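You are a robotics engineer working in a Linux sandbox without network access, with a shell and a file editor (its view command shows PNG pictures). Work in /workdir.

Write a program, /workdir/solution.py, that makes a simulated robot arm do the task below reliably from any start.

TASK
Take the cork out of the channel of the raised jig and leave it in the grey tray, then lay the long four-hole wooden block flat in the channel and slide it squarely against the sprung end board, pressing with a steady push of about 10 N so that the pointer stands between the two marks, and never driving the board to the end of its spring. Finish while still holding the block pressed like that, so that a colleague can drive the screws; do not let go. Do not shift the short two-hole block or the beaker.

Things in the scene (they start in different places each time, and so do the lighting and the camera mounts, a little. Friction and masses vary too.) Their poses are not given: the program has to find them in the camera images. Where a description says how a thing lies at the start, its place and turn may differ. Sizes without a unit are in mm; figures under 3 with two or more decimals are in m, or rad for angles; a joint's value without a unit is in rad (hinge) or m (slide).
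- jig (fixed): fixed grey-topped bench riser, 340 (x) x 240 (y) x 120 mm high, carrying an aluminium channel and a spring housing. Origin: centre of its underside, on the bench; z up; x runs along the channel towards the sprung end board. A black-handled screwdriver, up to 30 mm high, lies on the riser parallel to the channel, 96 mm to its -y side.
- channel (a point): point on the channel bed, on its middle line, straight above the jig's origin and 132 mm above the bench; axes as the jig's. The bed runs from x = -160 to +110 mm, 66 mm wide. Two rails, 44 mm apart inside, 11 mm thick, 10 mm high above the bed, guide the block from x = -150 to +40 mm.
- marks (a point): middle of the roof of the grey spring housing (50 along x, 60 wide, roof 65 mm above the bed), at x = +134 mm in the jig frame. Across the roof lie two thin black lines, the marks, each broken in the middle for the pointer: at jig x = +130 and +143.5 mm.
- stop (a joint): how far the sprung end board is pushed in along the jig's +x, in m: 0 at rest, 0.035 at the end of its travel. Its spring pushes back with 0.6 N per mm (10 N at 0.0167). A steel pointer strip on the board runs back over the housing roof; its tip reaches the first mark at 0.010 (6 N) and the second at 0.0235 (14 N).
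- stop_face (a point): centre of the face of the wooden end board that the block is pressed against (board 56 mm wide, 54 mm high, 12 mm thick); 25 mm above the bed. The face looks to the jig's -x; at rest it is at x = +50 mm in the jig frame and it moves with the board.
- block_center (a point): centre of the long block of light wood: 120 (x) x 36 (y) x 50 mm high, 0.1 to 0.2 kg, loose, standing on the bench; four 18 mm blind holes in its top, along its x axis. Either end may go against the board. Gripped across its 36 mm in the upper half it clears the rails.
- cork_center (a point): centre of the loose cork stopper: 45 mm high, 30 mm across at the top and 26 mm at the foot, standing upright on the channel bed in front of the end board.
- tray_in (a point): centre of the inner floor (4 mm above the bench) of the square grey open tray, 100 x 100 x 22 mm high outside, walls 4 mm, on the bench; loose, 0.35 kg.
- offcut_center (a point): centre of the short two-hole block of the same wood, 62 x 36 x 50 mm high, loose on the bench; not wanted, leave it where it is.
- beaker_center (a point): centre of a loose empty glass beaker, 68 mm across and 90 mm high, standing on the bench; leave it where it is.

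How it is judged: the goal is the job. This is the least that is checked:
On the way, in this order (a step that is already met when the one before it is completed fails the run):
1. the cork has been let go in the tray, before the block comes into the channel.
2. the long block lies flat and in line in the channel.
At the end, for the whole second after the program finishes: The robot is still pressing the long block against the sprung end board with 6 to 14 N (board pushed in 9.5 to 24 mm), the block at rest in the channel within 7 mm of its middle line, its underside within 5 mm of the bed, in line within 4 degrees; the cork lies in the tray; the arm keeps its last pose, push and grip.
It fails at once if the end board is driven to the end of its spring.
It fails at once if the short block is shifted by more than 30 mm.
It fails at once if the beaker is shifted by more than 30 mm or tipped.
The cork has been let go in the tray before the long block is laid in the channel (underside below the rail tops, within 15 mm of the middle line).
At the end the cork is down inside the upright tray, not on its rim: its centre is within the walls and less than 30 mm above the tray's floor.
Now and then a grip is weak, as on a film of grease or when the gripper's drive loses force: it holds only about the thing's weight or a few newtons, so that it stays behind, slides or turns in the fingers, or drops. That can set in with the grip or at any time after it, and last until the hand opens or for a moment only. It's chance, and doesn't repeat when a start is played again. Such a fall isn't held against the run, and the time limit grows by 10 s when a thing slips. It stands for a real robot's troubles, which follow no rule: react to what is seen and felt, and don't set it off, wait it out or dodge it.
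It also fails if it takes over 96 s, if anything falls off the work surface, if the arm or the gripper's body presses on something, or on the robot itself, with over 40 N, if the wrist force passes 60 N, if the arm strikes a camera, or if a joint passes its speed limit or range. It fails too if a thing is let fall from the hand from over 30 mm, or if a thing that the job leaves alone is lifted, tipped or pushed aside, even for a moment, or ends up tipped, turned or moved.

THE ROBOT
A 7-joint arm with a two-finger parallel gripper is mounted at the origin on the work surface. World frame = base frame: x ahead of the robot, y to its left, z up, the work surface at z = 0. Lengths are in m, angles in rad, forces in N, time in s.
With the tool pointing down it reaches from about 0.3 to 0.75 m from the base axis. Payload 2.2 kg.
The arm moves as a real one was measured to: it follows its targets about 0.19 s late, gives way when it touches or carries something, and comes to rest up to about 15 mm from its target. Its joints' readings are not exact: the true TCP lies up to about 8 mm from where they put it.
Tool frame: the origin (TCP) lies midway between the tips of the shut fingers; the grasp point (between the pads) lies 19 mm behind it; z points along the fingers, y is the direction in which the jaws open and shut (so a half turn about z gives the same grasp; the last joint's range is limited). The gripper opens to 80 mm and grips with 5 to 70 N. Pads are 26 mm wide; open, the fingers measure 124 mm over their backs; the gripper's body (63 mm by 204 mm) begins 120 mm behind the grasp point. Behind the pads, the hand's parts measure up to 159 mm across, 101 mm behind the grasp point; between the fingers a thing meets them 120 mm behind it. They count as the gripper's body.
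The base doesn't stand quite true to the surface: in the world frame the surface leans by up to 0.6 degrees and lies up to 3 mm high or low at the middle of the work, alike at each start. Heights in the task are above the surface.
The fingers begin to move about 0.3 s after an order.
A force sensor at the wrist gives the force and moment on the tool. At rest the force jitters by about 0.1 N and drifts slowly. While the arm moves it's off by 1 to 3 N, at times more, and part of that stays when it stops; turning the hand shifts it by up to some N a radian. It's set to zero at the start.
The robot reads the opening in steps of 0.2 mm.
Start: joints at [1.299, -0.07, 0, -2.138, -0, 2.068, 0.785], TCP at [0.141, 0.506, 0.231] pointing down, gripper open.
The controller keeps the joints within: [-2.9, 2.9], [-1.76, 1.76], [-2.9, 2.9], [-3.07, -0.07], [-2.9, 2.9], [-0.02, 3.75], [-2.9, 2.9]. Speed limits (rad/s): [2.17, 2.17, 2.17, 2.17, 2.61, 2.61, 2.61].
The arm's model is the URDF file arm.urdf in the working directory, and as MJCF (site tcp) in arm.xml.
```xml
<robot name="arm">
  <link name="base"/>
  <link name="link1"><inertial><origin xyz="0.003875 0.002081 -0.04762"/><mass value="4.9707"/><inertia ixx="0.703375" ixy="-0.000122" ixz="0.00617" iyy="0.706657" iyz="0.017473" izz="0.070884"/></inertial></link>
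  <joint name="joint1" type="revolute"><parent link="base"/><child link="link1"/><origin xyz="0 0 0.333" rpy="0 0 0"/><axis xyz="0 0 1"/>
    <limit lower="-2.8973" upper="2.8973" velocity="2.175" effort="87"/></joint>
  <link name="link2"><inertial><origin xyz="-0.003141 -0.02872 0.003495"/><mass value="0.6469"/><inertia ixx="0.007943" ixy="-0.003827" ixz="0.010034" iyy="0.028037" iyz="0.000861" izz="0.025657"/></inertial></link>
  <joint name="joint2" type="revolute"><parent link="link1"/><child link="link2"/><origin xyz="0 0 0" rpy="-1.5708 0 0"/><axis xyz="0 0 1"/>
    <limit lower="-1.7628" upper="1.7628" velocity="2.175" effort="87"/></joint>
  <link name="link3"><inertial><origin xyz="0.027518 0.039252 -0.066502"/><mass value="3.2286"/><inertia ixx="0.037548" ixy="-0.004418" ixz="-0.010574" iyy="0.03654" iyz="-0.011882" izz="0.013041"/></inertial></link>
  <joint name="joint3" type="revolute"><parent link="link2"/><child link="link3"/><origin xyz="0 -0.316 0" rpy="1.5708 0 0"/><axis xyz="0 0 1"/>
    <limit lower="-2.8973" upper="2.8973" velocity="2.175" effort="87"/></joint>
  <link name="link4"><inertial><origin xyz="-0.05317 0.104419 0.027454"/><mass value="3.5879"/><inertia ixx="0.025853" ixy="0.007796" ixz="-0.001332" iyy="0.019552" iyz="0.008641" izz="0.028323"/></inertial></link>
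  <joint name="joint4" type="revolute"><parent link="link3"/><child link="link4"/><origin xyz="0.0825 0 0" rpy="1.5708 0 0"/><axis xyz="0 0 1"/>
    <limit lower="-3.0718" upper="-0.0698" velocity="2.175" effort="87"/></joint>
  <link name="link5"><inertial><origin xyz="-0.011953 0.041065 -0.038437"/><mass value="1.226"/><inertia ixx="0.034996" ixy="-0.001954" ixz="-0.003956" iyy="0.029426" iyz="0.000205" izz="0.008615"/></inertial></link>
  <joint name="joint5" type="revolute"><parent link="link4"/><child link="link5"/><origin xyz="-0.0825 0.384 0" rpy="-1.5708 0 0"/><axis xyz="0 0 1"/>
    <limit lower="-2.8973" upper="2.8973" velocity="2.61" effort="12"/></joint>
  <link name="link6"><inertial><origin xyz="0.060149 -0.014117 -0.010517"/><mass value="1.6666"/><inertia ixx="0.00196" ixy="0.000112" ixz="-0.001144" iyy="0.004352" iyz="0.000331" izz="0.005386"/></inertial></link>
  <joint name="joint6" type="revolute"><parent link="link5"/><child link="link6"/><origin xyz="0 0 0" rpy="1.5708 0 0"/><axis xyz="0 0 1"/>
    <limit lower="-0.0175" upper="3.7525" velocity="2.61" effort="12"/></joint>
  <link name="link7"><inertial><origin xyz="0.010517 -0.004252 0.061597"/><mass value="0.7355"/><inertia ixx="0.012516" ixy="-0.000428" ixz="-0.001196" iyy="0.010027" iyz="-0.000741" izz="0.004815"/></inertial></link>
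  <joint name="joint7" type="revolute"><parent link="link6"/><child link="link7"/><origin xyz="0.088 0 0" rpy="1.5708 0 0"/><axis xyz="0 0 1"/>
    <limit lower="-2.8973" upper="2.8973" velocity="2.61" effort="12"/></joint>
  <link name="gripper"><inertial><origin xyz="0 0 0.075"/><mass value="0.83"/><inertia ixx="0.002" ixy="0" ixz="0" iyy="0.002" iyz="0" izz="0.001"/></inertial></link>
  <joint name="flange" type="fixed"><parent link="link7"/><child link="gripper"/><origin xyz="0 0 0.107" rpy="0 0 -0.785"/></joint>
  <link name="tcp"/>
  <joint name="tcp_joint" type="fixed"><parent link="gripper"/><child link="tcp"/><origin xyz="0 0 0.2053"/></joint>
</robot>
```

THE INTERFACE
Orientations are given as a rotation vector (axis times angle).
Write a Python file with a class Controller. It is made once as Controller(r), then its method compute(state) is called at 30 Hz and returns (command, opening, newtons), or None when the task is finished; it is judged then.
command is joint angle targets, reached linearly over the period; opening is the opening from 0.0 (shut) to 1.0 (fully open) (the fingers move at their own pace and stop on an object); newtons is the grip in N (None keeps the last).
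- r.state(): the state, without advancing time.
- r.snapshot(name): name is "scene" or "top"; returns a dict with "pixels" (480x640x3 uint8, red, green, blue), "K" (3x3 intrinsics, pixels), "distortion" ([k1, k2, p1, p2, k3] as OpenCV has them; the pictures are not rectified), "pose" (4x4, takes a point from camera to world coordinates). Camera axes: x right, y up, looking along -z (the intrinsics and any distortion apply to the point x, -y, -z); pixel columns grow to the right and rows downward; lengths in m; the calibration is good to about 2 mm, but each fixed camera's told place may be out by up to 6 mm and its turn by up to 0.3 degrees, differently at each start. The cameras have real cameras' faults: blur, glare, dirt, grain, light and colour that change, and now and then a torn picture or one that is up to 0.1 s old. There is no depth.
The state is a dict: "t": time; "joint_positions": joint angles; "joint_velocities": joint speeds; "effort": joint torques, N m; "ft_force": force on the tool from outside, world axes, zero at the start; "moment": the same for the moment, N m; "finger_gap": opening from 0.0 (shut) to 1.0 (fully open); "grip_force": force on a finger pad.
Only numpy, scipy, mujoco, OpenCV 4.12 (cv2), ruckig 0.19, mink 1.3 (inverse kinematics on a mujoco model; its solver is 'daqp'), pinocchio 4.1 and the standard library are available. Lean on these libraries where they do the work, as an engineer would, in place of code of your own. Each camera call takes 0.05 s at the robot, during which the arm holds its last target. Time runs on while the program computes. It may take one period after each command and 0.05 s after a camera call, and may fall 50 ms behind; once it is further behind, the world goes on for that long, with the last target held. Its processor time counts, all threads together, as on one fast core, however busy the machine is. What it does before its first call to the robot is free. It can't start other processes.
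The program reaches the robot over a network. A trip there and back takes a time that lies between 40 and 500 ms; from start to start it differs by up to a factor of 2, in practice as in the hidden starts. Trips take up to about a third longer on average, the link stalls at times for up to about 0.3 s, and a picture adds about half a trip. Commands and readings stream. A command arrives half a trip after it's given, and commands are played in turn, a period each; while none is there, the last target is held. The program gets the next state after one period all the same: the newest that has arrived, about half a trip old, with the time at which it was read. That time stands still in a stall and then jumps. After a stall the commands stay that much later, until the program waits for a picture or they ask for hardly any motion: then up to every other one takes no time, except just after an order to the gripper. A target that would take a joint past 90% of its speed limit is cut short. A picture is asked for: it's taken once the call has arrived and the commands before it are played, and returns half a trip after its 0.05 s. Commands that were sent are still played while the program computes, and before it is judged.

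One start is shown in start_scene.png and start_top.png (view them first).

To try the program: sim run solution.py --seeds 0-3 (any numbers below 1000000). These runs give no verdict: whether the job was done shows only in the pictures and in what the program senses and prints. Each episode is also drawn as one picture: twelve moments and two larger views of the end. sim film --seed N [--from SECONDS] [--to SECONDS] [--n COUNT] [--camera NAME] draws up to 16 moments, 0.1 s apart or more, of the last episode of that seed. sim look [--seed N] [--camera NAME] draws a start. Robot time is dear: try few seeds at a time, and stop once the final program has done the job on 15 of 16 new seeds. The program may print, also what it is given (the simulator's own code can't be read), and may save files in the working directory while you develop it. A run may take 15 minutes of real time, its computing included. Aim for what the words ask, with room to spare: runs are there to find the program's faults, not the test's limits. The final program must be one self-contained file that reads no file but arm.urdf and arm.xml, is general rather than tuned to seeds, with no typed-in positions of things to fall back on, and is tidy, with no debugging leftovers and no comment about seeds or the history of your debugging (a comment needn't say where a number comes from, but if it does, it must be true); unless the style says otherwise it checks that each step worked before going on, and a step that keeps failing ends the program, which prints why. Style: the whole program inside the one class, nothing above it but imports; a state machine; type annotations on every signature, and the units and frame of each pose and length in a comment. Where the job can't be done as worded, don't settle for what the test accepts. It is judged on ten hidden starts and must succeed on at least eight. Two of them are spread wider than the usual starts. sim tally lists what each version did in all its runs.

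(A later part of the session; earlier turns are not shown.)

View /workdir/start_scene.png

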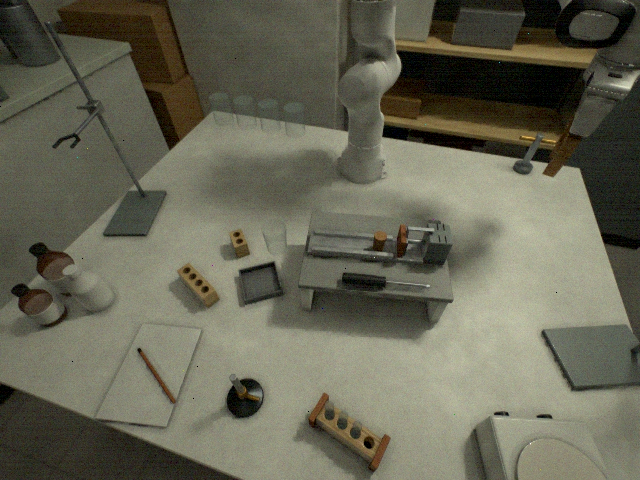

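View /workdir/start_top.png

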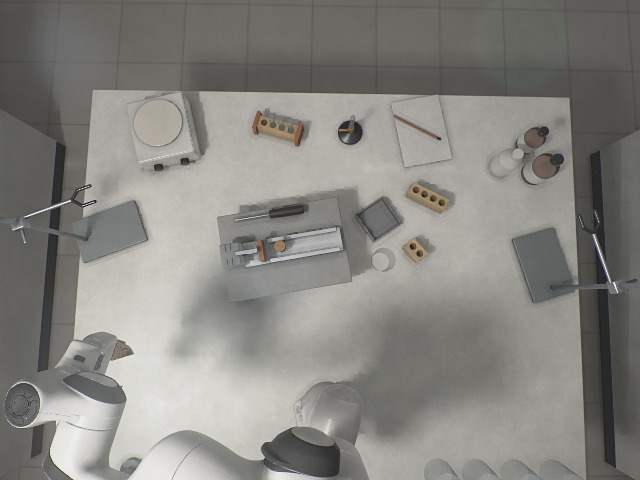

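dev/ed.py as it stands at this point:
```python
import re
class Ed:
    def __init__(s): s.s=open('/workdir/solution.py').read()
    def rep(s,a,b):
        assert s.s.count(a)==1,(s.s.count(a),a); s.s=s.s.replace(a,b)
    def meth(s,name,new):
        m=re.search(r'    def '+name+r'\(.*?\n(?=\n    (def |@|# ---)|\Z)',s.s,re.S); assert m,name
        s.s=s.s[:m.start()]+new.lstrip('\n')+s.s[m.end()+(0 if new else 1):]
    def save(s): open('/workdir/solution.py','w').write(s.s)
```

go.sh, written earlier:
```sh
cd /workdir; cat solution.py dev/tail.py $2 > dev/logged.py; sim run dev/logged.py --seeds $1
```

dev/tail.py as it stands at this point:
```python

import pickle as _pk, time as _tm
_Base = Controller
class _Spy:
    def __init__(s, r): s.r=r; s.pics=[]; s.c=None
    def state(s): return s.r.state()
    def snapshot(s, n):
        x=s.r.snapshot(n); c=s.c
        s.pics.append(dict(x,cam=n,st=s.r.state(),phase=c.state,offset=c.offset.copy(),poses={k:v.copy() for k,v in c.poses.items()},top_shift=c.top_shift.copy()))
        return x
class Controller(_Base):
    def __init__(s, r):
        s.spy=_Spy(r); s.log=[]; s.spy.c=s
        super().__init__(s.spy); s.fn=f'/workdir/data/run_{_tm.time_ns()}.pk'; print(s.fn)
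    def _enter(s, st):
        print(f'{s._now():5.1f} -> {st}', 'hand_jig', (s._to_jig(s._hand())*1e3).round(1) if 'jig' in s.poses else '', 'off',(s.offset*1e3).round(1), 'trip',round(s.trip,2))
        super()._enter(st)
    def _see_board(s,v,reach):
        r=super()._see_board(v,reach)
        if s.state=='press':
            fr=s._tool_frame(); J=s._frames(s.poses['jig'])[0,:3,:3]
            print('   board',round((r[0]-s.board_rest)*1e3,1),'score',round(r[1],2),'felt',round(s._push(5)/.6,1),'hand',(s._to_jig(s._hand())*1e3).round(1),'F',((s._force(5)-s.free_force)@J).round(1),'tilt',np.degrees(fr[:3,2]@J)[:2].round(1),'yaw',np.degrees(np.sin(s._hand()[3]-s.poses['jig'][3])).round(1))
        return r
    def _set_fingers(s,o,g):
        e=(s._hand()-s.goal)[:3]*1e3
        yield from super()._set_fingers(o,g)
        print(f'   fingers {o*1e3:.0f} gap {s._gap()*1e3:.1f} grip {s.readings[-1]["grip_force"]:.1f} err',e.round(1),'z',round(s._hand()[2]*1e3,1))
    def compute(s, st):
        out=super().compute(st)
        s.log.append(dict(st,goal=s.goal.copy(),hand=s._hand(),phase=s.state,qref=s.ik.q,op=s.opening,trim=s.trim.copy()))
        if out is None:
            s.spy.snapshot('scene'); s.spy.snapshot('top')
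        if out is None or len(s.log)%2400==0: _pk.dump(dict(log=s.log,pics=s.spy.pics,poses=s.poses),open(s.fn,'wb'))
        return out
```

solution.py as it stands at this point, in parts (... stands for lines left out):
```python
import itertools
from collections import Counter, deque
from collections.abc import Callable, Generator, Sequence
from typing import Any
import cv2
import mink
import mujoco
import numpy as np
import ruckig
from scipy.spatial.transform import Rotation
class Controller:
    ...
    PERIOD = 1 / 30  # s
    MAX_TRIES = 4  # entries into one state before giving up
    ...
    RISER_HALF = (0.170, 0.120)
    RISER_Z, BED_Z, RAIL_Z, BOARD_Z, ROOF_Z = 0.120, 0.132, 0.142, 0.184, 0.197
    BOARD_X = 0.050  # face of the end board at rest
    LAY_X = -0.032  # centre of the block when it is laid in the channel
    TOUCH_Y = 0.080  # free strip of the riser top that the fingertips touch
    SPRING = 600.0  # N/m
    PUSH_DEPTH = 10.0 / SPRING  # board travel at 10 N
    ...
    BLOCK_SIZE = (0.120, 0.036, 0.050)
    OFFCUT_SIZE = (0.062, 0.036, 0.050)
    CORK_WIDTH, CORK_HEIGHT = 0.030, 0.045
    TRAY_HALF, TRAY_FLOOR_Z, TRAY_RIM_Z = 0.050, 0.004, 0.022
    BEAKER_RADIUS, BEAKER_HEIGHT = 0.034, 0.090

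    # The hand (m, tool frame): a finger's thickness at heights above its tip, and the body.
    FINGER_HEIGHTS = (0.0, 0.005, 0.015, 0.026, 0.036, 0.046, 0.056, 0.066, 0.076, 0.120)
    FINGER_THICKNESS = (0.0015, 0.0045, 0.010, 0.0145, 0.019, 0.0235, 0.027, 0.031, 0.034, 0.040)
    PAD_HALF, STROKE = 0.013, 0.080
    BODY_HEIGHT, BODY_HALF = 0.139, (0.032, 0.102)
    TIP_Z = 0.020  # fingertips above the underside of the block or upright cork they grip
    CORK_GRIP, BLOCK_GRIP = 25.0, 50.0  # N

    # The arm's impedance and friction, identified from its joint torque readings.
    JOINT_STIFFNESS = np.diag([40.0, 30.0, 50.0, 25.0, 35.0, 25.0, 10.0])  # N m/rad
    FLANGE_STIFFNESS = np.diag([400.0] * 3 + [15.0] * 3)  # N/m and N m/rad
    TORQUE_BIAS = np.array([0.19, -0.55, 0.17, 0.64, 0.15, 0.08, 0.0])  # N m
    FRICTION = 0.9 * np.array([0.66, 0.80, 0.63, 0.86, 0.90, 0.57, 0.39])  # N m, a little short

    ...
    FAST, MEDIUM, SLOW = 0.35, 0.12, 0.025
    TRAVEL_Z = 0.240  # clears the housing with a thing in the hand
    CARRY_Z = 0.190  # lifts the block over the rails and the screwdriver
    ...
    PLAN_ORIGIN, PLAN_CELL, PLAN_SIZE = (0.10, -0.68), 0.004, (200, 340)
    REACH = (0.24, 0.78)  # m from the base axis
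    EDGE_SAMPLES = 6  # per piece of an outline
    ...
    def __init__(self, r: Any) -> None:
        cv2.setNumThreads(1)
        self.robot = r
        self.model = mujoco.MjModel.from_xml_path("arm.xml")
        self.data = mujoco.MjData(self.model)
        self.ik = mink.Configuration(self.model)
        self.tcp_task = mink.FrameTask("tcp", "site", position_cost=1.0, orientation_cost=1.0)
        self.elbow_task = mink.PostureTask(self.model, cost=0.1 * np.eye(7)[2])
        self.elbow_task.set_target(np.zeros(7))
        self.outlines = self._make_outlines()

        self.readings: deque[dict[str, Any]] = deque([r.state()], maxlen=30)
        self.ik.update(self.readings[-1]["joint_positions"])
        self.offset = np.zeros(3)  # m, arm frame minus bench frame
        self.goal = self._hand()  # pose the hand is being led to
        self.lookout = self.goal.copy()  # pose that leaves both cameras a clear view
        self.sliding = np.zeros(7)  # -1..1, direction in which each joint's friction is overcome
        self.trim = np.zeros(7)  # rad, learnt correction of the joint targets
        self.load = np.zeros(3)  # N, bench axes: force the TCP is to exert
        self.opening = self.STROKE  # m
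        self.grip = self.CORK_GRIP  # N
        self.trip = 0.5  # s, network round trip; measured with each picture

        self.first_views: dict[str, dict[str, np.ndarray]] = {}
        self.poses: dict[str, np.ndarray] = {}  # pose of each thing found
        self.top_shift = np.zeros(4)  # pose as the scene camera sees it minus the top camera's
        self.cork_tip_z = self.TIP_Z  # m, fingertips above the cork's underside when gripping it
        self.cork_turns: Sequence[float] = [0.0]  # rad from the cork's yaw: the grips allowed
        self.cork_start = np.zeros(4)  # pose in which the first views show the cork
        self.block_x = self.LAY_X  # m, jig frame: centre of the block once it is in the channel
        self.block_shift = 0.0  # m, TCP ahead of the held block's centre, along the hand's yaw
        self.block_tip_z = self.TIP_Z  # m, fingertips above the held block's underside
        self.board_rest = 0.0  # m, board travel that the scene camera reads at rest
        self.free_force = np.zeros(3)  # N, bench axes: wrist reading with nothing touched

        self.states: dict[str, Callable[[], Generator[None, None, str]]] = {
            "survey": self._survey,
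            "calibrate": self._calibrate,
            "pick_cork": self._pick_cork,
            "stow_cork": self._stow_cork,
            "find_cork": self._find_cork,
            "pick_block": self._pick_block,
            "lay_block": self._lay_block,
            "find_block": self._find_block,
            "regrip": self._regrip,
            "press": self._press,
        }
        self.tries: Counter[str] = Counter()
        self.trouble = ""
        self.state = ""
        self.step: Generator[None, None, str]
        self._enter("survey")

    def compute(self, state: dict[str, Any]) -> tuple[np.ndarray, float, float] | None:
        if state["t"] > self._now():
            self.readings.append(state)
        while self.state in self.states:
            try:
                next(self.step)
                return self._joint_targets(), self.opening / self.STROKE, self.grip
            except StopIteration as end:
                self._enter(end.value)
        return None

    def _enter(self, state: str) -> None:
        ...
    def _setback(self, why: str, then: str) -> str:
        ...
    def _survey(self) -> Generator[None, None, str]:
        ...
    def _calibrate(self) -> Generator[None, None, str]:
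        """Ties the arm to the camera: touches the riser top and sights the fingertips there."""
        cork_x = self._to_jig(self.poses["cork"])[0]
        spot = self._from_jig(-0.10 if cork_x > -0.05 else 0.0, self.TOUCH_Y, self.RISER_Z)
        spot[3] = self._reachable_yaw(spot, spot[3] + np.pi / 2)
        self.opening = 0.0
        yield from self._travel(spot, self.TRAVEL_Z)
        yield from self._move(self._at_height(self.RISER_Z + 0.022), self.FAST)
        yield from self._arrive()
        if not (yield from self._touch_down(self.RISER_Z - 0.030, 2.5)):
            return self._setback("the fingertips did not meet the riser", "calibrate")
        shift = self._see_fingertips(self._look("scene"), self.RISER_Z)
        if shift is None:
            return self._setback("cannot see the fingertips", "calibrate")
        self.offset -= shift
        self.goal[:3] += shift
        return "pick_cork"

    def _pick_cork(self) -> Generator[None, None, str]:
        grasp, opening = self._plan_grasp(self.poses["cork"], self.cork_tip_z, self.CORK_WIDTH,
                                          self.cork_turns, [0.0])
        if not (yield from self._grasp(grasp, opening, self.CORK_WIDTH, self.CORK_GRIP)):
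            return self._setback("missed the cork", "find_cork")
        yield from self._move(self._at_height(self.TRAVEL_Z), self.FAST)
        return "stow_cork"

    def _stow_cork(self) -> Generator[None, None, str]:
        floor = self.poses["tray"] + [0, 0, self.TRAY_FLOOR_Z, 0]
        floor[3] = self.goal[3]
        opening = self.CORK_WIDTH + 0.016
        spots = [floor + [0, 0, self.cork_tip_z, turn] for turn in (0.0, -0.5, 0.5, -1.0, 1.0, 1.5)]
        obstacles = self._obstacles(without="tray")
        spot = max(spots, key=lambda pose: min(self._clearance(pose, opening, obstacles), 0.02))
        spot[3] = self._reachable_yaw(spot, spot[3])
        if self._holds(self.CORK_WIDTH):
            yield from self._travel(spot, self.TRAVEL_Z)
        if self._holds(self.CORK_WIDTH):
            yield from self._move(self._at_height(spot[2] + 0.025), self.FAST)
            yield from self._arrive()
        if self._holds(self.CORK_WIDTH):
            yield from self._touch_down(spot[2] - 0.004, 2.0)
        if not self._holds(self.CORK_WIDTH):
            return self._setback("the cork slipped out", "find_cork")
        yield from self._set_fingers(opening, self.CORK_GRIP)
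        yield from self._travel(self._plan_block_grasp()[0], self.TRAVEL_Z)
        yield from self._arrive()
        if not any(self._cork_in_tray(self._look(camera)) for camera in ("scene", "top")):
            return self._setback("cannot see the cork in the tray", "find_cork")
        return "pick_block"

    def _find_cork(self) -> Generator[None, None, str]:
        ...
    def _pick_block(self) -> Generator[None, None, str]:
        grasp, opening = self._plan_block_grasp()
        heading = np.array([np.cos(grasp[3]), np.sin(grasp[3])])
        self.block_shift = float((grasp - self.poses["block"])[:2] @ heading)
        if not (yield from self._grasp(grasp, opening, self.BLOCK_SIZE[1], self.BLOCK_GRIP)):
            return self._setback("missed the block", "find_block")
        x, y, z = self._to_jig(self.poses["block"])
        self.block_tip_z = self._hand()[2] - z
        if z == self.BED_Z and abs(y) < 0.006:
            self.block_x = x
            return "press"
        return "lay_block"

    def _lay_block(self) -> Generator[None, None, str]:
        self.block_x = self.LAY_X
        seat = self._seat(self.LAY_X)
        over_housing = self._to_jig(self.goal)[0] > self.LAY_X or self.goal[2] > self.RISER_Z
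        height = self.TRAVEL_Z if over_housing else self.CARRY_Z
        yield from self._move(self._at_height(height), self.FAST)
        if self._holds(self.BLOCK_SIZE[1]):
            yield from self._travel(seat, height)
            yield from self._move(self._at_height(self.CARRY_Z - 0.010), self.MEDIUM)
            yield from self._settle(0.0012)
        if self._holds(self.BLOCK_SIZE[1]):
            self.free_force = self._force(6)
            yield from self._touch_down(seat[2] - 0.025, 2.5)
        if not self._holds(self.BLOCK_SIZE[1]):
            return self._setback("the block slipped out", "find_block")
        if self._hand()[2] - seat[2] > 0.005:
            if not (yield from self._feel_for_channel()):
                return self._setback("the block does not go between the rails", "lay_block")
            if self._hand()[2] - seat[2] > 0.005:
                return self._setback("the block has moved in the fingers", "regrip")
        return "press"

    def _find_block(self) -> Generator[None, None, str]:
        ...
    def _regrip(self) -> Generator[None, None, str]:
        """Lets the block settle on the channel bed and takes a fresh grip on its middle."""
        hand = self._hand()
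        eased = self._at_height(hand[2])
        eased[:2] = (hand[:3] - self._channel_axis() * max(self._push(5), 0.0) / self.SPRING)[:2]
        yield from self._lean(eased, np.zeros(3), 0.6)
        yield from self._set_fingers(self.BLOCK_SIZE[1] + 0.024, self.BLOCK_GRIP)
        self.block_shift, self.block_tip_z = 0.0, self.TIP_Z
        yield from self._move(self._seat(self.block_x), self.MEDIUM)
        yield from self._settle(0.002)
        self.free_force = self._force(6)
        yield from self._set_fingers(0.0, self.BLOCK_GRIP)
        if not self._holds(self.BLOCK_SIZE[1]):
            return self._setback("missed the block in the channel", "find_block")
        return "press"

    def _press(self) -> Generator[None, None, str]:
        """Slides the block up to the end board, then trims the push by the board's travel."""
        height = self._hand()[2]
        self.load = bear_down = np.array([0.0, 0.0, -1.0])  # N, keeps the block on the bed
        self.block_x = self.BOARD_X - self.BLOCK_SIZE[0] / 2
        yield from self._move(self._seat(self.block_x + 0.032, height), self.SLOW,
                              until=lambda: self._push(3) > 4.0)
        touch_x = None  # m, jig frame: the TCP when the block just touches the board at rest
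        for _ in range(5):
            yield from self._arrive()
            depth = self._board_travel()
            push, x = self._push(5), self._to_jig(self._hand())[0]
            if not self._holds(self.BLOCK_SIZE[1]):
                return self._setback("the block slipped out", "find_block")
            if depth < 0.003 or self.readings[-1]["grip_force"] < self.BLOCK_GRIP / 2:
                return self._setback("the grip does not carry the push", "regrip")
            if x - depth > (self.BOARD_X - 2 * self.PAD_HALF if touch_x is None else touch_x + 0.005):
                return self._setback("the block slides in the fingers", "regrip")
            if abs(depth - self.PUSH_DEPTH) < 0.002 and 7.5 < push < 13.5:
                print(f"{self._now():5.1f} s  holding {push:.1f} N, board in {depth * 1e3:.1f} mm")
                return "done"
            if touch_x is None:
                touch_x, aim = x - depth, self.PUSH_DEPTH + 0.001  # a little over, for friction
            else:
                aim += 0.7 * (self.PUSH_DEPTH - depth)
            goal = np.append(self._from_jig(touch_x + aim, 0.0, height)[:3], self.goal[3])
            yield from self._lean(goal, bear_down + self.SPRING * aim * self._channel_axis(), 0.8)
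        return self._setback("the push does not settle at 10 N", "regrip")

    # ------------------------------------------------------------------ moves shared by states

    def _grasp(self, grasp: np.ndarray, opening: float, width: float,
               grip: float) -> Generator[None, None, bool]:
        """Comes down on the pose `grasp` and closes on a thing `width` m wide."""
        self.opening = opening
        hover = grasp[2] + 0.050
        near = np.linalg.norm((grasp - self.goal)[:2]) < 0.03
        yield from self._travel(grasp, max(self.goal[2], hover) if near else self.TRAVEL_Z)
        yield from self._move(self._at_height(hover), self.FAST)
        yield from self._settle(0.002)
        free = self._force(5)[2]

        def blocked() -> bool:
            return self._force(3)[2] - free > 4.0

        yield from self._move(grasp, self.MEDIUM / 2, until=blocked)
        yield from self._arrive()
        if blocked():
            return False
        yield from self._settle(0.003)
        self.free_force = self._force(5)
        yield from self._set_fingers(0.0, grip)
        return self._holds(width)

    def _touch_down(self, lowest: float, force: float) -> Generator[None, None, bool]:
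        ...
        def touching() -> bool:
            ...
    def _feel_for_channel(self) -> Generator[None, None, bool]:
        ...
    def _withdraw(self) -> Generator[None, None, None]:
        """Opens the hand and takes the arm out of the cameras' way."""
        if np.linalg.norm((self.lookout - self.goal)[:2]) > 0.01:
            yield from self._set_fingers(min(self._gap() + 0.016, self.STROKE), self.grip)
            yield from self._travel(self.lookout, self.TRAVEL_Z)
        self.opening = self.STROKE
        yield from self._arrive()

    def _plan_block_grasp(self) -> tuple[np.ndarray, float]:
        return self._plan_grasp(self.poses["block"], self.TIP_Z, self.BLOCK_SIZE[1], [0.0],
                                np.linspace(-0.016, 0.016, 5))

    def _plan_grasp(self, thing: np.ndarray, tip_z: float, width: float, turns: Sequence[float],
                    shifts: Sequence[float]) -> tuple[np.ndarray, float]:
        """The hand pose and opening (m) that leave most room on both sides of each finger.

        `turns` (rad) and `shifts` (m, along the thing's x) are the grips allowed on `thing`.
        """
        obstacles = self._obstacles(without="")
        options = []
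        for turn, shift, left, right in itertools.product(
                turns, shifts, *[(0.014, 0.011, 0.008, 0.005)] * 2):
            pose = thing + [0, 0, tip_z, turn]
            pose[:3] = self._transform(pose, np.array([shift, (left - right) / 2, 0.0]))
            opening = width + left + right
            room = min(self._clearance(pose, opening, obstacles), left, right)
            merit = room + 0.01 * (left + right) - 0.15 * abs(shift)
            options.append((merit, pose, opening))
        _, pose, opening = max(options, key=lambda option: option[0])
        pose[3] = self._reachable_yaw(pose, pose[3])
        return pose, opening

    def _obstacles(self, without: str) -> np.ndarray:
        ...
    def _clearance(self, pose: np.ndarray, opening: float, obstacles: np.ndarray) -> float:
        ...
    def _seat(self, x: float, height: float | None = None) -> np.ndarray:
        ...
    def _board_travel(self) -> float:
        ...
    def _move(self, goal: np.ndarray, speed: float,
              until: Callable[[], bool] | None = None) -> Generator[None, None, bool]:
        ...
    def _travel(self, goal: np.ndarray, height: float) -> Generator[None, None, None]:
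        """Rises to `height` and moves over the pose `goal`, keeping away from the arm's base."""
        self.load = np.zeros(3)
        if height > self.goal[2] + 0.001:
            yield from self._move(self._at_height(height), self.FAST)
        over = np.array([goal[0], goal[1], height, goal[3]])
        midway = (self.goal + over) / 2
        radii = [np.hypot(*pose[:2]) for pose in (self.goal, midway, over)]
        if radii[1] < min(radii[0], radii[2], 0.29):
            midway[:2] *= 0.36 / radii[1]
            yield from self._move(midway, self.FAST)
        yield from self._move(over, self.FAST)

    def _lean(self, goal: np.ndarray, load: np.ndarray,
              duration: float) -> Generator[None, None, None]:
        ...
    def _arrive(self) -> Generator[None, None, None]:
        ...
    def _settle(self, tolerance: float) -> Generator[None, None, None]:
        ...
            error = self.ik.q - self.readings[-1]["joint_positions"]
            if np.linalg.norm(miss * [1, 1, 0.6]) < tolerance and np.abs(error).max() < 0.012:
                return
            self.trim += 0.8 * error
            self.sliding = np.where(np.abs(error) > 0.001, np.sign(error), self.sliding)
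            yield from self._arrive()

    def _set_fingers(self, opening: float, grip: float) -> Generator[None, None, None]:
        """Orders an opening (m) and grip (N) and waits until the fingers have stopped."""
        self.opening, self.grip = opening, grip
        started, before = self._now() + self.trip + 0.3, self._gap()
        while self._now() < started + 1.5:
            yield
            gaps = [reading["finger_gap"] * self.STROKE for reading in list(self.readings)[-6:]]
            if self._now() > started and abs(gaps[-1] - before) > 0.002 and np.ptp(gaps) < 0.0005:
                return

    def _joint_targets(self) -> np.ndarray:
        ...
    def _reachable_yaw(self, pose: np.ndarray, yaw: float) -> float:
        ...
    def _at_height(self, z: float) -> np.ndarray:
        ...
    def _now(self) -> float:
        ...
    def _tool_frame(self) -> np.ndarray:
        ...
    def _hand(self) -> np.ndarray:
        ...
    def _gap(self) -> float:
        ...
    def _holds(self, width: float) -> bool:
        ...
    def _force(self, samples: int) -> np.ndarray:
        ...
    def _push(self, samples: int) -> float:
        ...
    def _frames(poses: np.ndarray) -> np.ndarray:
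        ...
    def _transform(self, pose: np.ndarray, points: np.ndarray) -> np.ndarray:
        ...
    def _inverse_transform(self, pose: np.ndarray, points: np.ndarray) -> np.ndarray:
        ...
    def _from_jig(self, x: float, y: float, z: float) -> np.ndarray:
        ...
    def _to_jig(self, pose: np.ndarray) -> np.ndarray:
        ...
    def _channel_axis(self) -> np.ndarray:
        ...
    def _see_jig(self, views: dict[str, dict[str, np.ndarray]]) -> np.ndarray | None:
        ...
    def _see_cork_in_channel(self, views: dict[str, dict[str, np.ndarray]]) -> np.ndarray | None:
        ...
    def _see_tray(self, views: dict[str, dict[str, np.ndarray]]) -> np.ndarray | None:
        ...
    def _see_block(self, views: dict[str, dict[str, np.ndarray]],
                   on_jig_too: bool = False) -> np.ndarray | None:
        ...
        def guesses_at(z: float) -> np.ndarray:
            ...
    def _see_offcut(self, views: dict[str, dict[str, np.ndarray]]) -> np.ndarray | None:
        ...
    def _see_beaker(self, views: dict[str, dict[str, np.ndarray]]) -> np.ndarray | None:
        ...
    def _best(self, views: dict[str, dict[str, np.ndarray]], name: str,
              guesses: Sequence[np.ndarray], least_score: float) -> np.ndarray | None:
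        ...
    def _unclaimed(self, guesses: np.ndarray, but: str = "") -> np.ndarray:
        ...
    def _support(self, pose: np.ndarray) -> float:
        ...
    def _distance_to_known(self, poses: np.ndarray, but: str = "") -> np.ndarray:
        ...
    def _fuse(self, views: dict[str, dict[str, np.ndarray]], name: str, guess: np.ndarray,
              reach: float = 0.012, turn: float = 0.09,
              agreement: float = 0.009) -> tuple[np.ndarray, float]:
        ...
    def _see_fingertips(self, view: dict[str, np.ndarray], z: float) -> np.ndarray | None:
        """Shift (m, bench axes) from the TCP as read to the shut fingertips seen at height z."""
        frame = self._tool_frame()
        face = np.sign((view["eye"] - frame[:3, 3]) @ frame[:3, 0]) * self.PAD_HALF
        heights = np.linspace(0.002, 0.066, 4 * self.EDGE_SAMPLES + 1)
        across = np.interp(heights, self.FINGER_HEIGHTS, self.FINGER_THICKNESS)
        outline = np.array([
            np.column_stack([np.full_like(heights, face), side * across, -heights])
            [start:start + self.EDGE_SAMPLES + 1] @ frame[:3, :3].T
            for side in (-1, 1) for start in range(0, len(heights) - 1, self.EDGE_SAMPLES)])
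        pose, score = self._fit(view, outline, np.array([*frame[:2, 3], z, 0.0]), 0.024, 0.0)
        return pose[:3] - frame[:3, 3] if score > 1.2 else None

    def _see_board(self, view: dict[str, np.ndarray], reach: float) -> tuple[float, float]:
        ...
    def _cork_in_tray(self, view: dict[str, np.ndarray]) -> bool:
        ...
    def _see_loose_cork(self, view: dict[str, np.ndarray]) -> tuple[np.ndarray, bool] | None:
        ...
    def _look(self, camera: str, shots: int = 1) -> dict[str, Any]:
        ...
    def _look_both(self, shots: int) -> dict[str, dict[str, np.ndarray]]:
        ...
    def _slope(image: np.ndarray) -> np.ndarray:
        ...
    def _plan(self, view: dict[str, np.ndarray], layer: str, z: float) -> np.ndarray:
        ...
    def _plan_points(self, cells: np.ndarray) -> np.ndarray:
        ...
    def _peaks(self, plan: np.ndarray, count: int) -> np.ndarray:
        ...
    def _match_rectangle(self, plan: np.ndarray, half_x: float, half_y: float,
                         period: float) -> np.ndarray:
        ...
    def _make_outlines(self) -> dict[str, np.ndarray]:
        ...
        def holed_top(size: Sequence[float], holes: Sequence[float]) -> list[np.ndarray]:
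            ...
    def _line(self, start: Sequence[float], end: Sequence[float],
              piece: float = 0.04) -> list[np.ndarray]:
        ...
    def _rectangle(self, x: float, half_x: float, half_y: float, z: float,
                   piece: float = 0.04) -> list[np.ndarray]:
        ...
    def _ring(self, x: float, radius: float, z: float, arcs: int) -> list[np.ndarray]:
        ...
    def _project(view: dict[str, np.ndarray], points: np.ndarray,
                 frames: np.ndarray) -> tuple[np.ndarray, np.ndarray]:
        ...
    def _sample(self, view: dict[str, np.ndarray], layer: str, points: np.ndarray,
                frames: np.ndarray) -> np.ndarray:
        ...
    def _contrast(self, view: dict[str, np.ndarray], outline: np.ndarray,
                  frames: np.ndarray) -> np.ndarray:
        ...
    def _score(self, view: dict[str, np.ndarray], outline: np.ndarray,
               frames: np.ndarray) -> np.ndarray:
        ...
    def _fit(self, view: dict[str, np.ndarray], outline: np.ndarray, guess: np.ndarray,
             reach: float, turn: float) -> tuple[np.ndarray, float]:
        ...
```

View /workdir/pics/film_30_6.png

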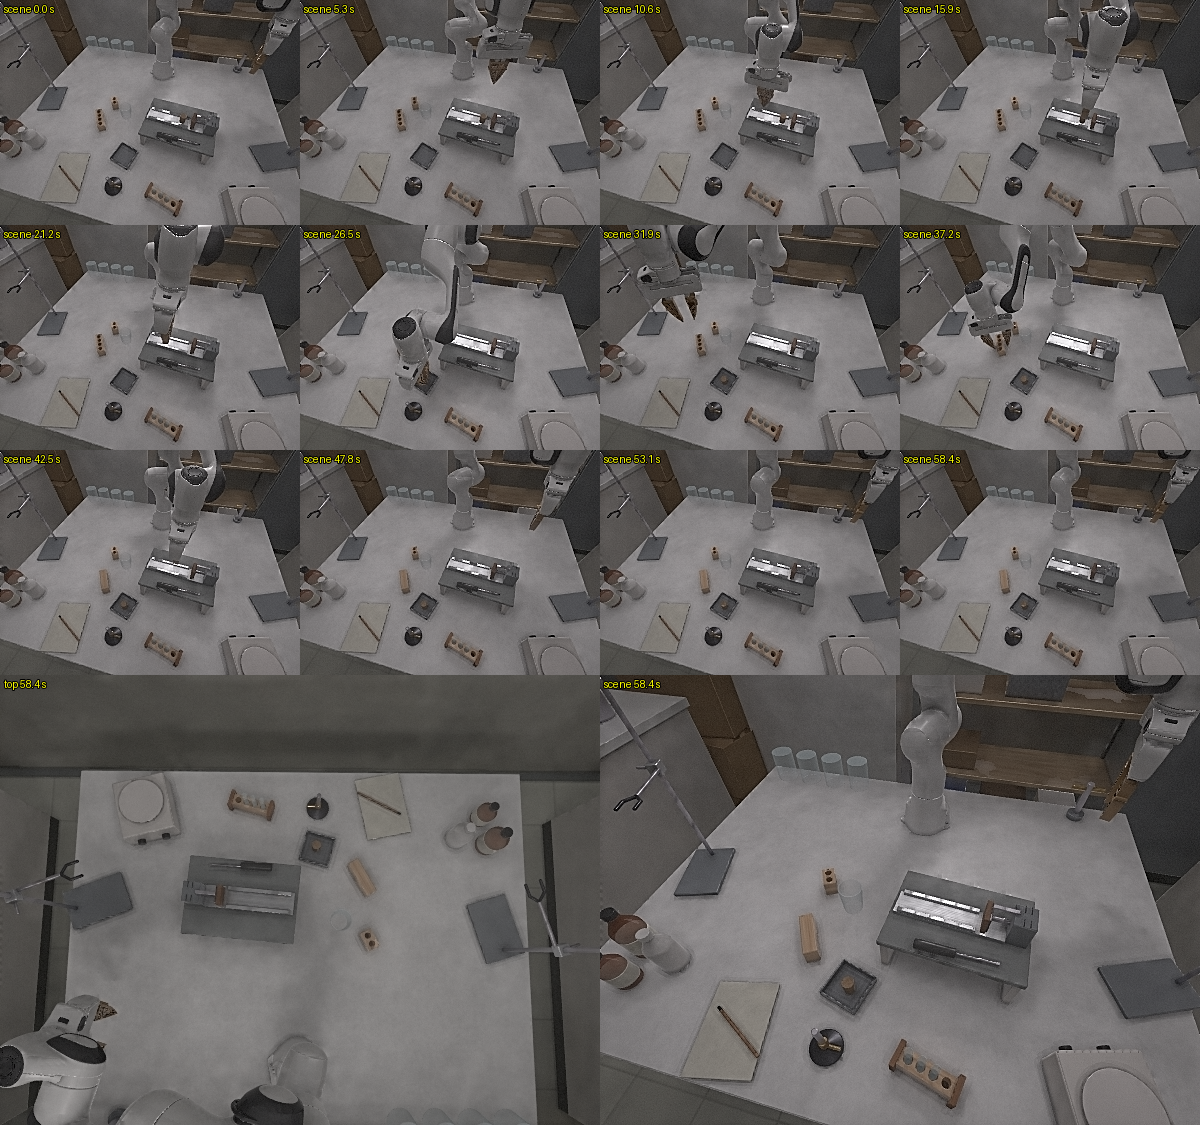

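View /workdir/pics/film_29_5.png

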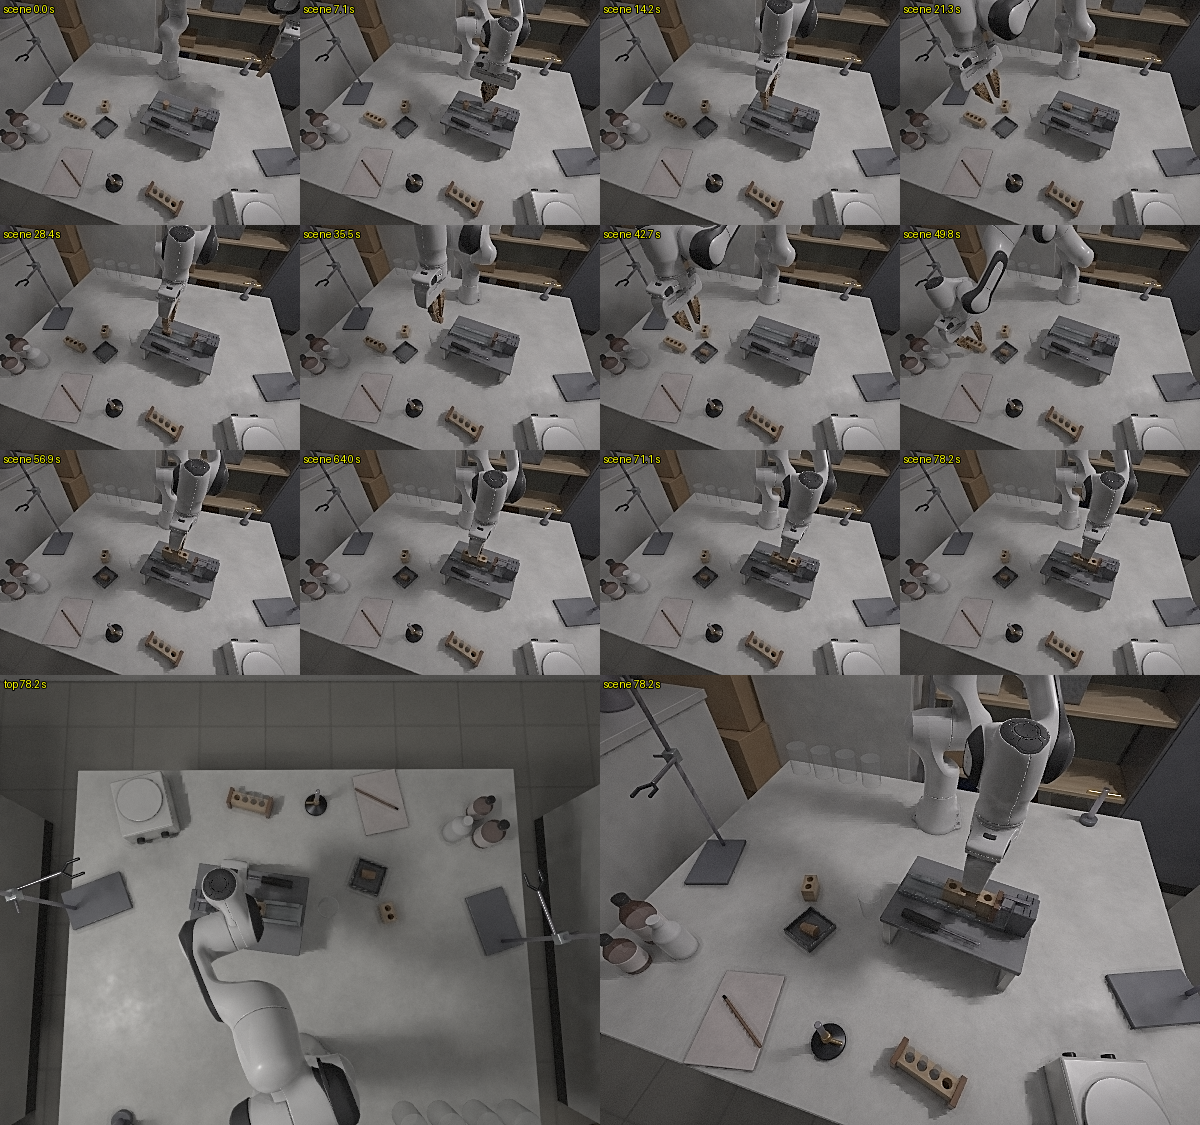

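```bash
cd /workdir; python - <<'E'
import sys; sys.path.insert(0,'dev')
from ed import Ed
e=Ed()
e.rep("""    PAD_HALF, STROKE = 0.013, 0.080
""","""    TIP_UNSEEN = 0.003  # the fingers touch this far beyond the tip of their outline
    PAD_HALF, STROKE = 0.013, 0.080
""")
e.rep("side * across, -heights])","side * across, -heights - self.TIP_UNSEEN])")
e.rep("""    CORK_GRIP, BLOCK_GRIP = 25.0, 50.0  # N
""","""    GRIP_WIDTH = {"cork": CORK_WIDTH, "block": BLOCK_SIZE[1]}
    GRIP_FORCE = {"cork": 25.0, "block": 50.0}  # N
""")
e.rep("""        self.grip = self.CORK_GRIP  # N
""","""        self.grip = self.GRIP_FORCE["cork"]  # N
        self.held = ""  # name of the thing in the hand
""")
e.rep("""            self.readings.append(state)
        while""","""            self.readings.append(state)
        if self.held and not self._holds(self.held):
            lost, self.held = self.held, ""
            self._enter(self._setback(f"the {lost} slipped out", f"find_{lost}"))
        while""")
e.meth('_pick_cork','''
    def _pick_cork(self) -> Generator[None, None, str]:
        grasp, opening = self._plan_grasp("cork", self.cork_tip_z, self.cork_turns, [0.0])
        if not (yield from self._grasp("cork", grasp, opening)):
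            return self._setback("missed the cork", "find_cork")
        return "stow_cork"
''')
e.rep("""        if self._holds(self.CORK_WIDTH):
            yield from self._travel(spot, self.TRAVEL_Z)
        if self._holds(self.CORK_WIDTH):
            yield from self._move(self._at_height(spot[2] + 0.025), self.FAST)
            yield from self._arrive()
        if self._holds(self.CORK_WIDTH):
            yield from self._touch_down(spot[2] - 0.004, 2.0)
        if not self._holds(self.CORK_WIDTH):
            return self._setback("the cork slipped out", "find_cork")
        yield from self._set_fingers(opening, self.CORK_GRIP)
""","""        yield from self._travel(spot, self.TRAVEL_Z)
        yield from self._move(self._at_height(spot[2] + 0.025), self.FAST)
        yield from self._arrive()
        yield from self._touch_down(spot[2] - 0.008, 2.0)
        yield from self._release(opening)
""")
e.rep("self._grasp(grasp, opening, self.BLOCK_SIZE[1], self.BLOCK_GRIP)",'self._grasp("block", grasp, opening)')
e.rep("""        yield from self._move(self._at_height(height), self.FAST)
        if self._holds(self.BLOCK_SIZE[1]):
            yield from self._travel(seat, height)
            yield from self._move(self._at_height(self.CARRY_Z - 0.010), self.MEDIUM)
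            yield from self._settle(0.0012)
        if self._holds(self.BLOCK_SIZE[1]):
            self.free_force = self._force(6)
            yield from self._touch_down(seat[2] - 0.025, 2.5)
        if not self._holds(self.BLOCK_SIZE[1]):
            return self._setback("the block slipped out", "find_block")
""","""        yield from self._travel(seat, height)
        yield from self._move(self._at_height(self.CARRY_Z - 0.010), self.MEDIUM)
        yield from self._settle(0.0012)
        self.free_force = self._force(6)
        if not (yield from self._touch_down(seat[2] - 0.025, 2.5)):
            return self._setback("the block does not come to rest on the bed", "regrip")
""")
e.rep("self._set_fingers(self.BLOCK_SIZE[1] + 0.024, self.BLOCK_GRIP)","self._release(self.BLOCK_SIZE[1] + 0.024)")
e.rep("""        self.free_force = self._force(6)
        yield from self._set_fingers(0.0, self.BLOCK_GRIP)
        if not self._holds(self.BLOCK_SIZE[1]):
""","""        if not (yield from self._close_on("block")):
""")
e.rep("""            if not self._holds(self.BLOCK_SIZE[1]):
                return self._setback("the block slipped out", "find_block")
""","")
e.rep("self.BLOCK_GRIP / 2","self.grip / 2")
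e.rep('''    def _grasp(self, grasp: np.ndarray, opening: float, width: float,
               grip: float) -> Generator[None, None, bool]:
        """Comes down on the pose `grasp` and closes on a thing `width` m wide."""''','''    def _grasp(self, name: str, grasp: np.ndarray, opening: float) -> Generator[None, None, bool]:
        """Comes down on the pose `grasp` with the fingers `opening` m apart and closes them."""''')
e.rep("""        self.free_force = self._force(5)
        yield from self._set_fingers(0.0, grip)
        return self._holds(width)
""",'''        return (yield from self._close_on(name))

    def _close_on(self, name: str) -> Generator[None, None, bool]:
        self.free_force = self._force(5)
        self.grip = self.GRIP_FORCE[name]
        yield from self._set_fingers(0.0)
        self.held = name if self._holds(name) else ""
        return bool(self.held)

    def _release(self, opening: float) -> Generator[None, None, None]:
        self.held = ""
        yield from self._set_fingers(opening)
''')
e.rep("""            yield from self._set_fingers(min(self._gap() + 0.016, self.STROKE), self.grip)
""","""            if self.goal[2] < self.CARRY_Z and self._gap() > 0.010 and self.opening == 0.0:
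                yield from self._release(min(self._gap() + 0.016, self.STROKE))
""")
e.rep("""self._plan_grasp(self.poses["block"], self.TIP_Z, self.BLOCK_SIZE[1], [0.0],
                                np.linspace(-0.016, 0.016, 5))""","""self._plan_grasp("block", self.TIP_Z, [0.0], np.linspace(-0.016, 0.016, 5))""")
e.rep("def _plan_grasp(self, thing: np.ndarray, tip_z: float, width: float, turns","def _plan_grasp(self, name: str, tip_z: float, turns")
e.rep("are the grips allowed on `thing`.","are the grips allowed on it.")
e.rep("pose = thing + [0, 0, tip_z, turn]",'pose = self.poses[name] + [0, 0, tip_z, turn]')
e.rep("opening = width + left + right","opening = self.GRIP_WIDTH[name] + left + right")
e.rep('''opening: float, grip: float) -> Generator[None, None, None]:
        """Orders an opening (m) and grip (N) and waits until the fingers have stopped."""
        self.opening, self.grip = opening, grip''','''opening: float) -> Generator[None, None, None]:
        """Orders an opening (m) and waits until the fingers have stopped."""
        self.opening = opening''')
e.meth('_holds','''
    def _holds(self, name: str) -> bool:
        return 0.6 * self.GRIP_WIDTH[name] < self._gap() < self.GRIP_WIDTH[name] + 0.008
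''')
e.save()
t=open('dev/tail.py').read().replace('_set_fingers(s,o,g)','_set_fingers(s,o)').replace('_set_fingers(o,g)','_set_fingers(o)')
t=t.replace("    def compute(s, st):","""    def _feel_for_channel(s):
        j=s.poses['jig'].copy()
        r=yield from super()._feel_for_channel()
        print('   FEEL',r,'moved',(s._inverse_transform(j,s.poses['jig'][:3])*1e3).round(1)); return r
    def compute(s, st):""").replace("import pickle as","np.set_printoptions(suppress=True)\nimport pickle as")
open('dev/tail.py','w').write(t)
E
cat > dev/feel.py <<'E'
_F=Controller
class Controller(_F):
    def _lay_block(s):
        r=yield from super()._lay_block()
        if r=='press': yield from s._feel_for_channel()
        return r
E
sh dev/go.sh 8-13 dev/feel.py | grep -v -e drawn -e printed -e survey
```

```text
seed 8: ran (56.95 s, 0.78 s of it while the program computed)
  peaks (forces smoothed over 0.04 s; joint_speed as a share of its limit): {'wrist_N': 12.27, 'joint_speed': 0.5}
    /workdir/data/run_1799222567969546632.pk
      1.8 -> calibrate hand_jig [440.3 253.  230.8] off [0. 0. 0.] trip 0.25
      8.9 -> pick_cork hand_jig [-100.4   76.9  120. ] off [-3.  -1.9  1.9] trip 0.24
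       fingers 0 gap 25.7 grip 25.0 err [ 0.3 -0.3 -1.3] z 150.7
     16.8 -> stow_cork hand_jig [ -3.8  -1.3 150.7] off [-3.  -1.9  1.9] trip 0.24
       fingers 46 gap 46.1 grip 0.0 err [-0.4 -1.7  4. ] z 21.0
     28.1 -> pick_block hand_jig [-407.4  114.4  239.1] off [-3.  -1.9  1.9] trip 0.24
       fingers 0 gap 33.7 grip 49.9 err [-0.6  0.7  0.1] z 20.1
     34.4 -> lay_block hand_jig [-405.2  113.8   20.1] off [-3.  -1.9  1.9] trip 0.24
       FEEL True moved [-0.  1.  0.]
     48.1 -> press hand_jig [-32.3  -2.  151.7] off [-3.  -1.9  1.9] trip 0.24
       board 10.8 score 2.25 felt 11.6 hand [  5.    0.1 152.1] F [-7.  -1.5  0.1] tilt [-0.1 -0.4] yaw -0.4
       board 13.5 score 2.23 felt 15.1 hand [  8.4   0.4 152.1] F [-9.1 -2.2  0.4] tilt [-0.1 -0.4] yaw 0.0
       board 17.4 score 2.2 felt 19.6 hand [ 12.6   0.7 152.2] F [-11.7  -2.5   0.2] tilt [-0.1 -0.4] yaw 0.2
     54.7 s  holding 11.7 N, board in 17.4 mm
     54.7 -> done hand_jig [ 12.6   0.7 152.2] off [-3.  -1.9  1.9] trip 0.24
seed 9: ran (58.09 s, 0.88 s of it while the program computed)
  peaks (forces smoothed over 0.04 s; joint_speed as a share of its limit): {'wrist_N': 11.81, 'joint_speed': 0.51}
    /workdir/data/run_1799222567885923097.pk
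      1.8 -> calibrate hand_jig [485.8 386.1 230.8] off [0. 0. 0.] trip 0.28
      9.5 -> pick_cork hand_jig [-94.7  85.9 120. ] off [ 6.8 -5.6  1.8] trip 0.28
       fingers 0 gap 25.7 grip 25.0 err [-1.2  0.1 -0.2] z 151.8
     18.7 -> stow_cork hand_jig [-17.8   4.3 151.8] off [ 6.8 -5.6  1.8] trip 0.28
       fingers 46 gap 46.1 grip 0.0 err [-0.8 -3.6  4. ] z 22.1
     30.0 -> pick_block hand_jig [-294.   156.5  238.7] off [ 6.8 -5.6  1.8] trip 0.28
       fingers 0 gap 33.7 grip 49.9 err [-1.   0.6  0.1] z 20.1
     36.8 -> lay_block hand_jig [-290.1  156.4   20.1] off [ 6.8 -5.6  1.8] trip 0.28
       FEEL True moved [0.  0.1 0. ]
     50.6 -> press hand_jig [-40.5  -0.8 152. ] off [ 6.8 -5.6  1.8] trip 0.28
       board 9.9 score 2.19 felt 11.1 hand [ -4.4  -2.7 152.2] F [-6.7  0.2  3.1] tilt [-0.2 -0.4] yaw -0.2
       board 15.3 score 2.07 felt 16.0 hand [  1.2  -2.9 152.3] F [-9.6 -1.5  0.2] tilt [-0.1 -0.4] yaw 0.3
     55.6 s  holding 9.6 N, board in 15.3 mm
     55.6 -> done hand_jig [  1.2  -2.9 152.3] off [ 6.8 -5.6  1.8] trip 0.28
seed 10: ran (62.63 s, 0.87 s of it while the program computed)
  peaks (forces smoothed over 0.04 s; joint_speed as a share of its limit): {'wrist_N': 14.78, 'joint_speed': 0.45}
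    /workdir/data/run_1799222567874652910.pk
      2.1 -> calibrate hand_jig [344.  429.9 230.8] off [0. 0. 0.] trip 0.27
     10.1 -> pick_cork hand_jig [-95.8  83.7 120. ] off [ 2.6 -6.8  1.9] trip 0.27
       fingers 0 gap 25.7 grip 25.0 err [ 0.3 -0.7 -1.4] z 150.6
     18.1 -> stow_cork hand_jig [-39.5  -3.8 150.6] off [ 2.6 -6.8  1.9] trip 0.27
       fingers 46 gap 46.1 grip 0.0 err [-0.1 -1.9  4. ] z 21.0
     30.4 -> pick_block hand_jig [-429.3 -121.4  239.1] off [ 2.6 -6.8  1.9] trip 0.27
       fingers 0 gap 33.7 grip 49.9 err [-1.6  1.1  0.2] z 20.3
     37.4 -> lay_block hand_jig [-427.3 -119.7   20.3] off [ 2.6 -6.8  1.9] trip 0.27
       FEEL True moved [-0.   0.8  0. ]
     52.7 -> press hand_jig [-30.7  -1.4 151.5] off [ 2.6 -6.8  1.9] trip 0.27
       board 10.8 score 1.96 felt 12.6 hand [  3.1  -1.8 151.7] F [-7.5 -0.2  3.8] tilt [-0.3  0.2] yaw -0.3
       board 13.5 score 1.93 felt 14.4 hand [  6.2  -0.6 151.8] F [-8.6 -1.8  1.9] tilt [-0.3  0.2] yaw 0.1
       board 17.4 score 2.08 felt 19.2 hand [ 11.3   0.3 151.9] F [-11.5  -0.    1.7] tilt [-0.3  0.1] yaw 0.5
     59.9 s  holding 11.5 N, board in 17.4 mm
     59.9 -> done hand_jig [ 11.3   0.3 151.9] off [ 2.6 -6.8  1.9] trip 0.27
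seed 11: ran (60.53 s, 0.88 s of it while the program computed)
  peaks (forces smoothed over 0.04 s; joint_speed as a share of its limit): {'wrist_N': 12.35, 'joint_speed': 0.58}
    /workdir/data/run_1799222567888471661.pk
      1.9 -> calibrate hand_jig [205.5 516.4 230.8] off [0. 0. 0.] trip 0.23
      9.8 -> pick_cork hand_jig [ -5.4  83.2 120. ] off [5.6 1.9 1.7] trip 0.23
       fingers 0 gap 25.7 grip 25.0 err [0.2 0.1 0.5] z 152.6
     18.4 -> stow_cork hand_jig [-75.3   2.7 152.6] off [5.6 1.9 1.7] trip 0.23
       fingers 46 gap 46.1 grip 0.0 err [-0.3 -1.5  4.1] z 23.2
     30.2 -> pick_block hand_jig [-518.1   39.6  239.3] off [5.6 1.9 1.7] trip 0.23
       fingers 0 gap 33.7 grip 49.8 err [-1.7 -0.2 -1.4] z 18.7
     37.4 -> lay_block hand_jig [-516.7   40.6   18.7] off [5.6 1.9 1.7] trip 0.23
       FEEL True moved [ 0.  -1.6  0. ]
     52.8 -> press hand_jig [-29.2   0.1 150.2] off [5.6 1.9 1.7] trip 0.23
       board 12.0 score 2.32 felt 13.2 hand [  3.8  -0.5 150.9] F [-7.9 -0.2  3.2] tilt [-0.6  0.6] yaw -0.2
       board 16.2 score 2.38 felt 16.7 hand [  9.2  -1.3 150.7] F [-10.    0.7   2.3] tilt [-0.1 -0. ] yaw 0.3
     58.1 s  holding 10.0 N, board in 16.2 mm
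     58.1 -> done hand_jig [  9.2  -1.3 150.7] off [5.6 1.9 1.7] trip 0.23
seed 12: ran (58.98 s, 0.77 s of it while the program computed)
  peaks (forces smoothed over 0.04 s; joint_speed as a share of its limit): {'wrist_N': 11.76, 'joint_speed': 0.45}
    /workdir/data/run_1799222631434386122.pk
      1.6 -> calibrate hand_jig [137.1 276.4 230.8] off [0. 0. 0.] trip 0.19
      9.1 -> pick_cork hand_jig [ -3.4  71.6 120. ] off [-6.7  3.4  2.1] trip 0.19
       fingers 0 gap 25.7 grip 25.0 err [ 0.3 -0.6 -1.2] z 150.8
     16.7 -> stow_cork hand_jig [-56.7  -2.5 150.8] off [-6.7  3.4  2.1] trip 0.19
       fingers 46 gap 46.1 grip 0.0 err [ 0.2 -2.   4. ] z 20.9
     29.0 -> pick_block hand_jig [-590.4 -365.1  239.1] off [-6.7  3.4  2.1] trip 0.19
       fingers 0 gap 33.7 grip 49.9 err [ 0.4 -0.3  1.5] z 21.3
     36.7 -> lay_block hand_jig [-589.  -365.7   21.3] off [-6.7  3.4  2.1] trip 0.19
       FEEL True moved [ 0.  -3.9  0. ]
     50.8 -> press hand_jig [-31.2  -1.1 152.8] off [-6.7  3.4  2.1] trip 0.19
       board 9.0 score 2.24 felt 12.3 hand [ -9.2  -1.2 153.1] F [-7.4 -0.3  4.4] tilt [-0.9  0.2] yaw 0.0
       board 12.6 score 2.23 felt 13.4 hand [ -5.2  -0.8 153.9] F [-8.  -1.7 -1.8] tilt [-0.5 -0.1] yaw 0.4
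       board 18.6 score 2.16 felt 19.2 hand [  1.5  -1.1 153.8] F [-11.5  -1.1   1. ] tilt [-0.4 -0.2] yaw 0.6
     56.8 s  holding 11.5 N, board in 18.6 mm
     56.8 -> done hand_jig [  1.5  -1.1 153.8] off [-6.7  3.4  2.1] trip 0.19
seed 13: ran (62.58 s, 0.78 s of it while the program computed)
  peaks (forces smoothed over 0.04 s; joint_speed as a share of its limit): {'wrist_N': 15.0, 'joint_speed': 0.39}
    /workdir/data/run_1799222632545511097.pk
      2.2 -> calibrate hand_jig [344.1 460.9 230.8] off [0. 0. 0.] trip 0.29
     10.2 -> pick_cork hand_jig [ -1.2  87.5 120. ] off [ 7.9 -2.3  1.7] trip 0.29
       fingers 0 gap 25.7 grip 25.0 err [-0.9  0.3 -0.3] z 151.7
     19.7 -> stow_cork hand_jig [-82.6   4.4 151.7] off [ 7.9 -2.3  1.7] trip 0.29
       fingers 46 gap 46.1 grip 0.0 err [-0.4 -2.   4. ] z 22.1
     31.9 -> pick_block hand_jig [-546.1  -85.2  239.2] off [ 7.9 -2.3  1.7] trip 0.29
       fingers 0 gap 33.9 grip 49.7 err [-2.   1.8  0.6] z 20.6
     39.1 -> lay_block hand_jig [-541.3  -84.6   20.6] off [ 7.9 -2.3  1.7] trip 0.29
       FEEL True moved [-0.   1.9  0. ]
     54.4 -> press hand_jig [-31.   -0.7 151.4] off [ 7.9 -2.3  1.7] trip 0.29
       board 11.1 score 2.2 felt 12.0 hand [  5.9  -1.2 151.6] F [-7.2 -0.2  2.8] tilt [-0.3  0.2] yaw -0.2
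       board 15.3 score 2.25 felt 15.4 hand [ 10.2  -1.6 151.6] F [-9.3  0.2  1.5] tilt [-0.2 -0.1] yaw 0.2
     59.8 s  holding 9.3 N, board in 15.3 mm
     59.8 -> done hand_jig [ 10.2  -1.6 151.6] off [ 7.9 -2.3  1.7] trip 0.29
6 run
```

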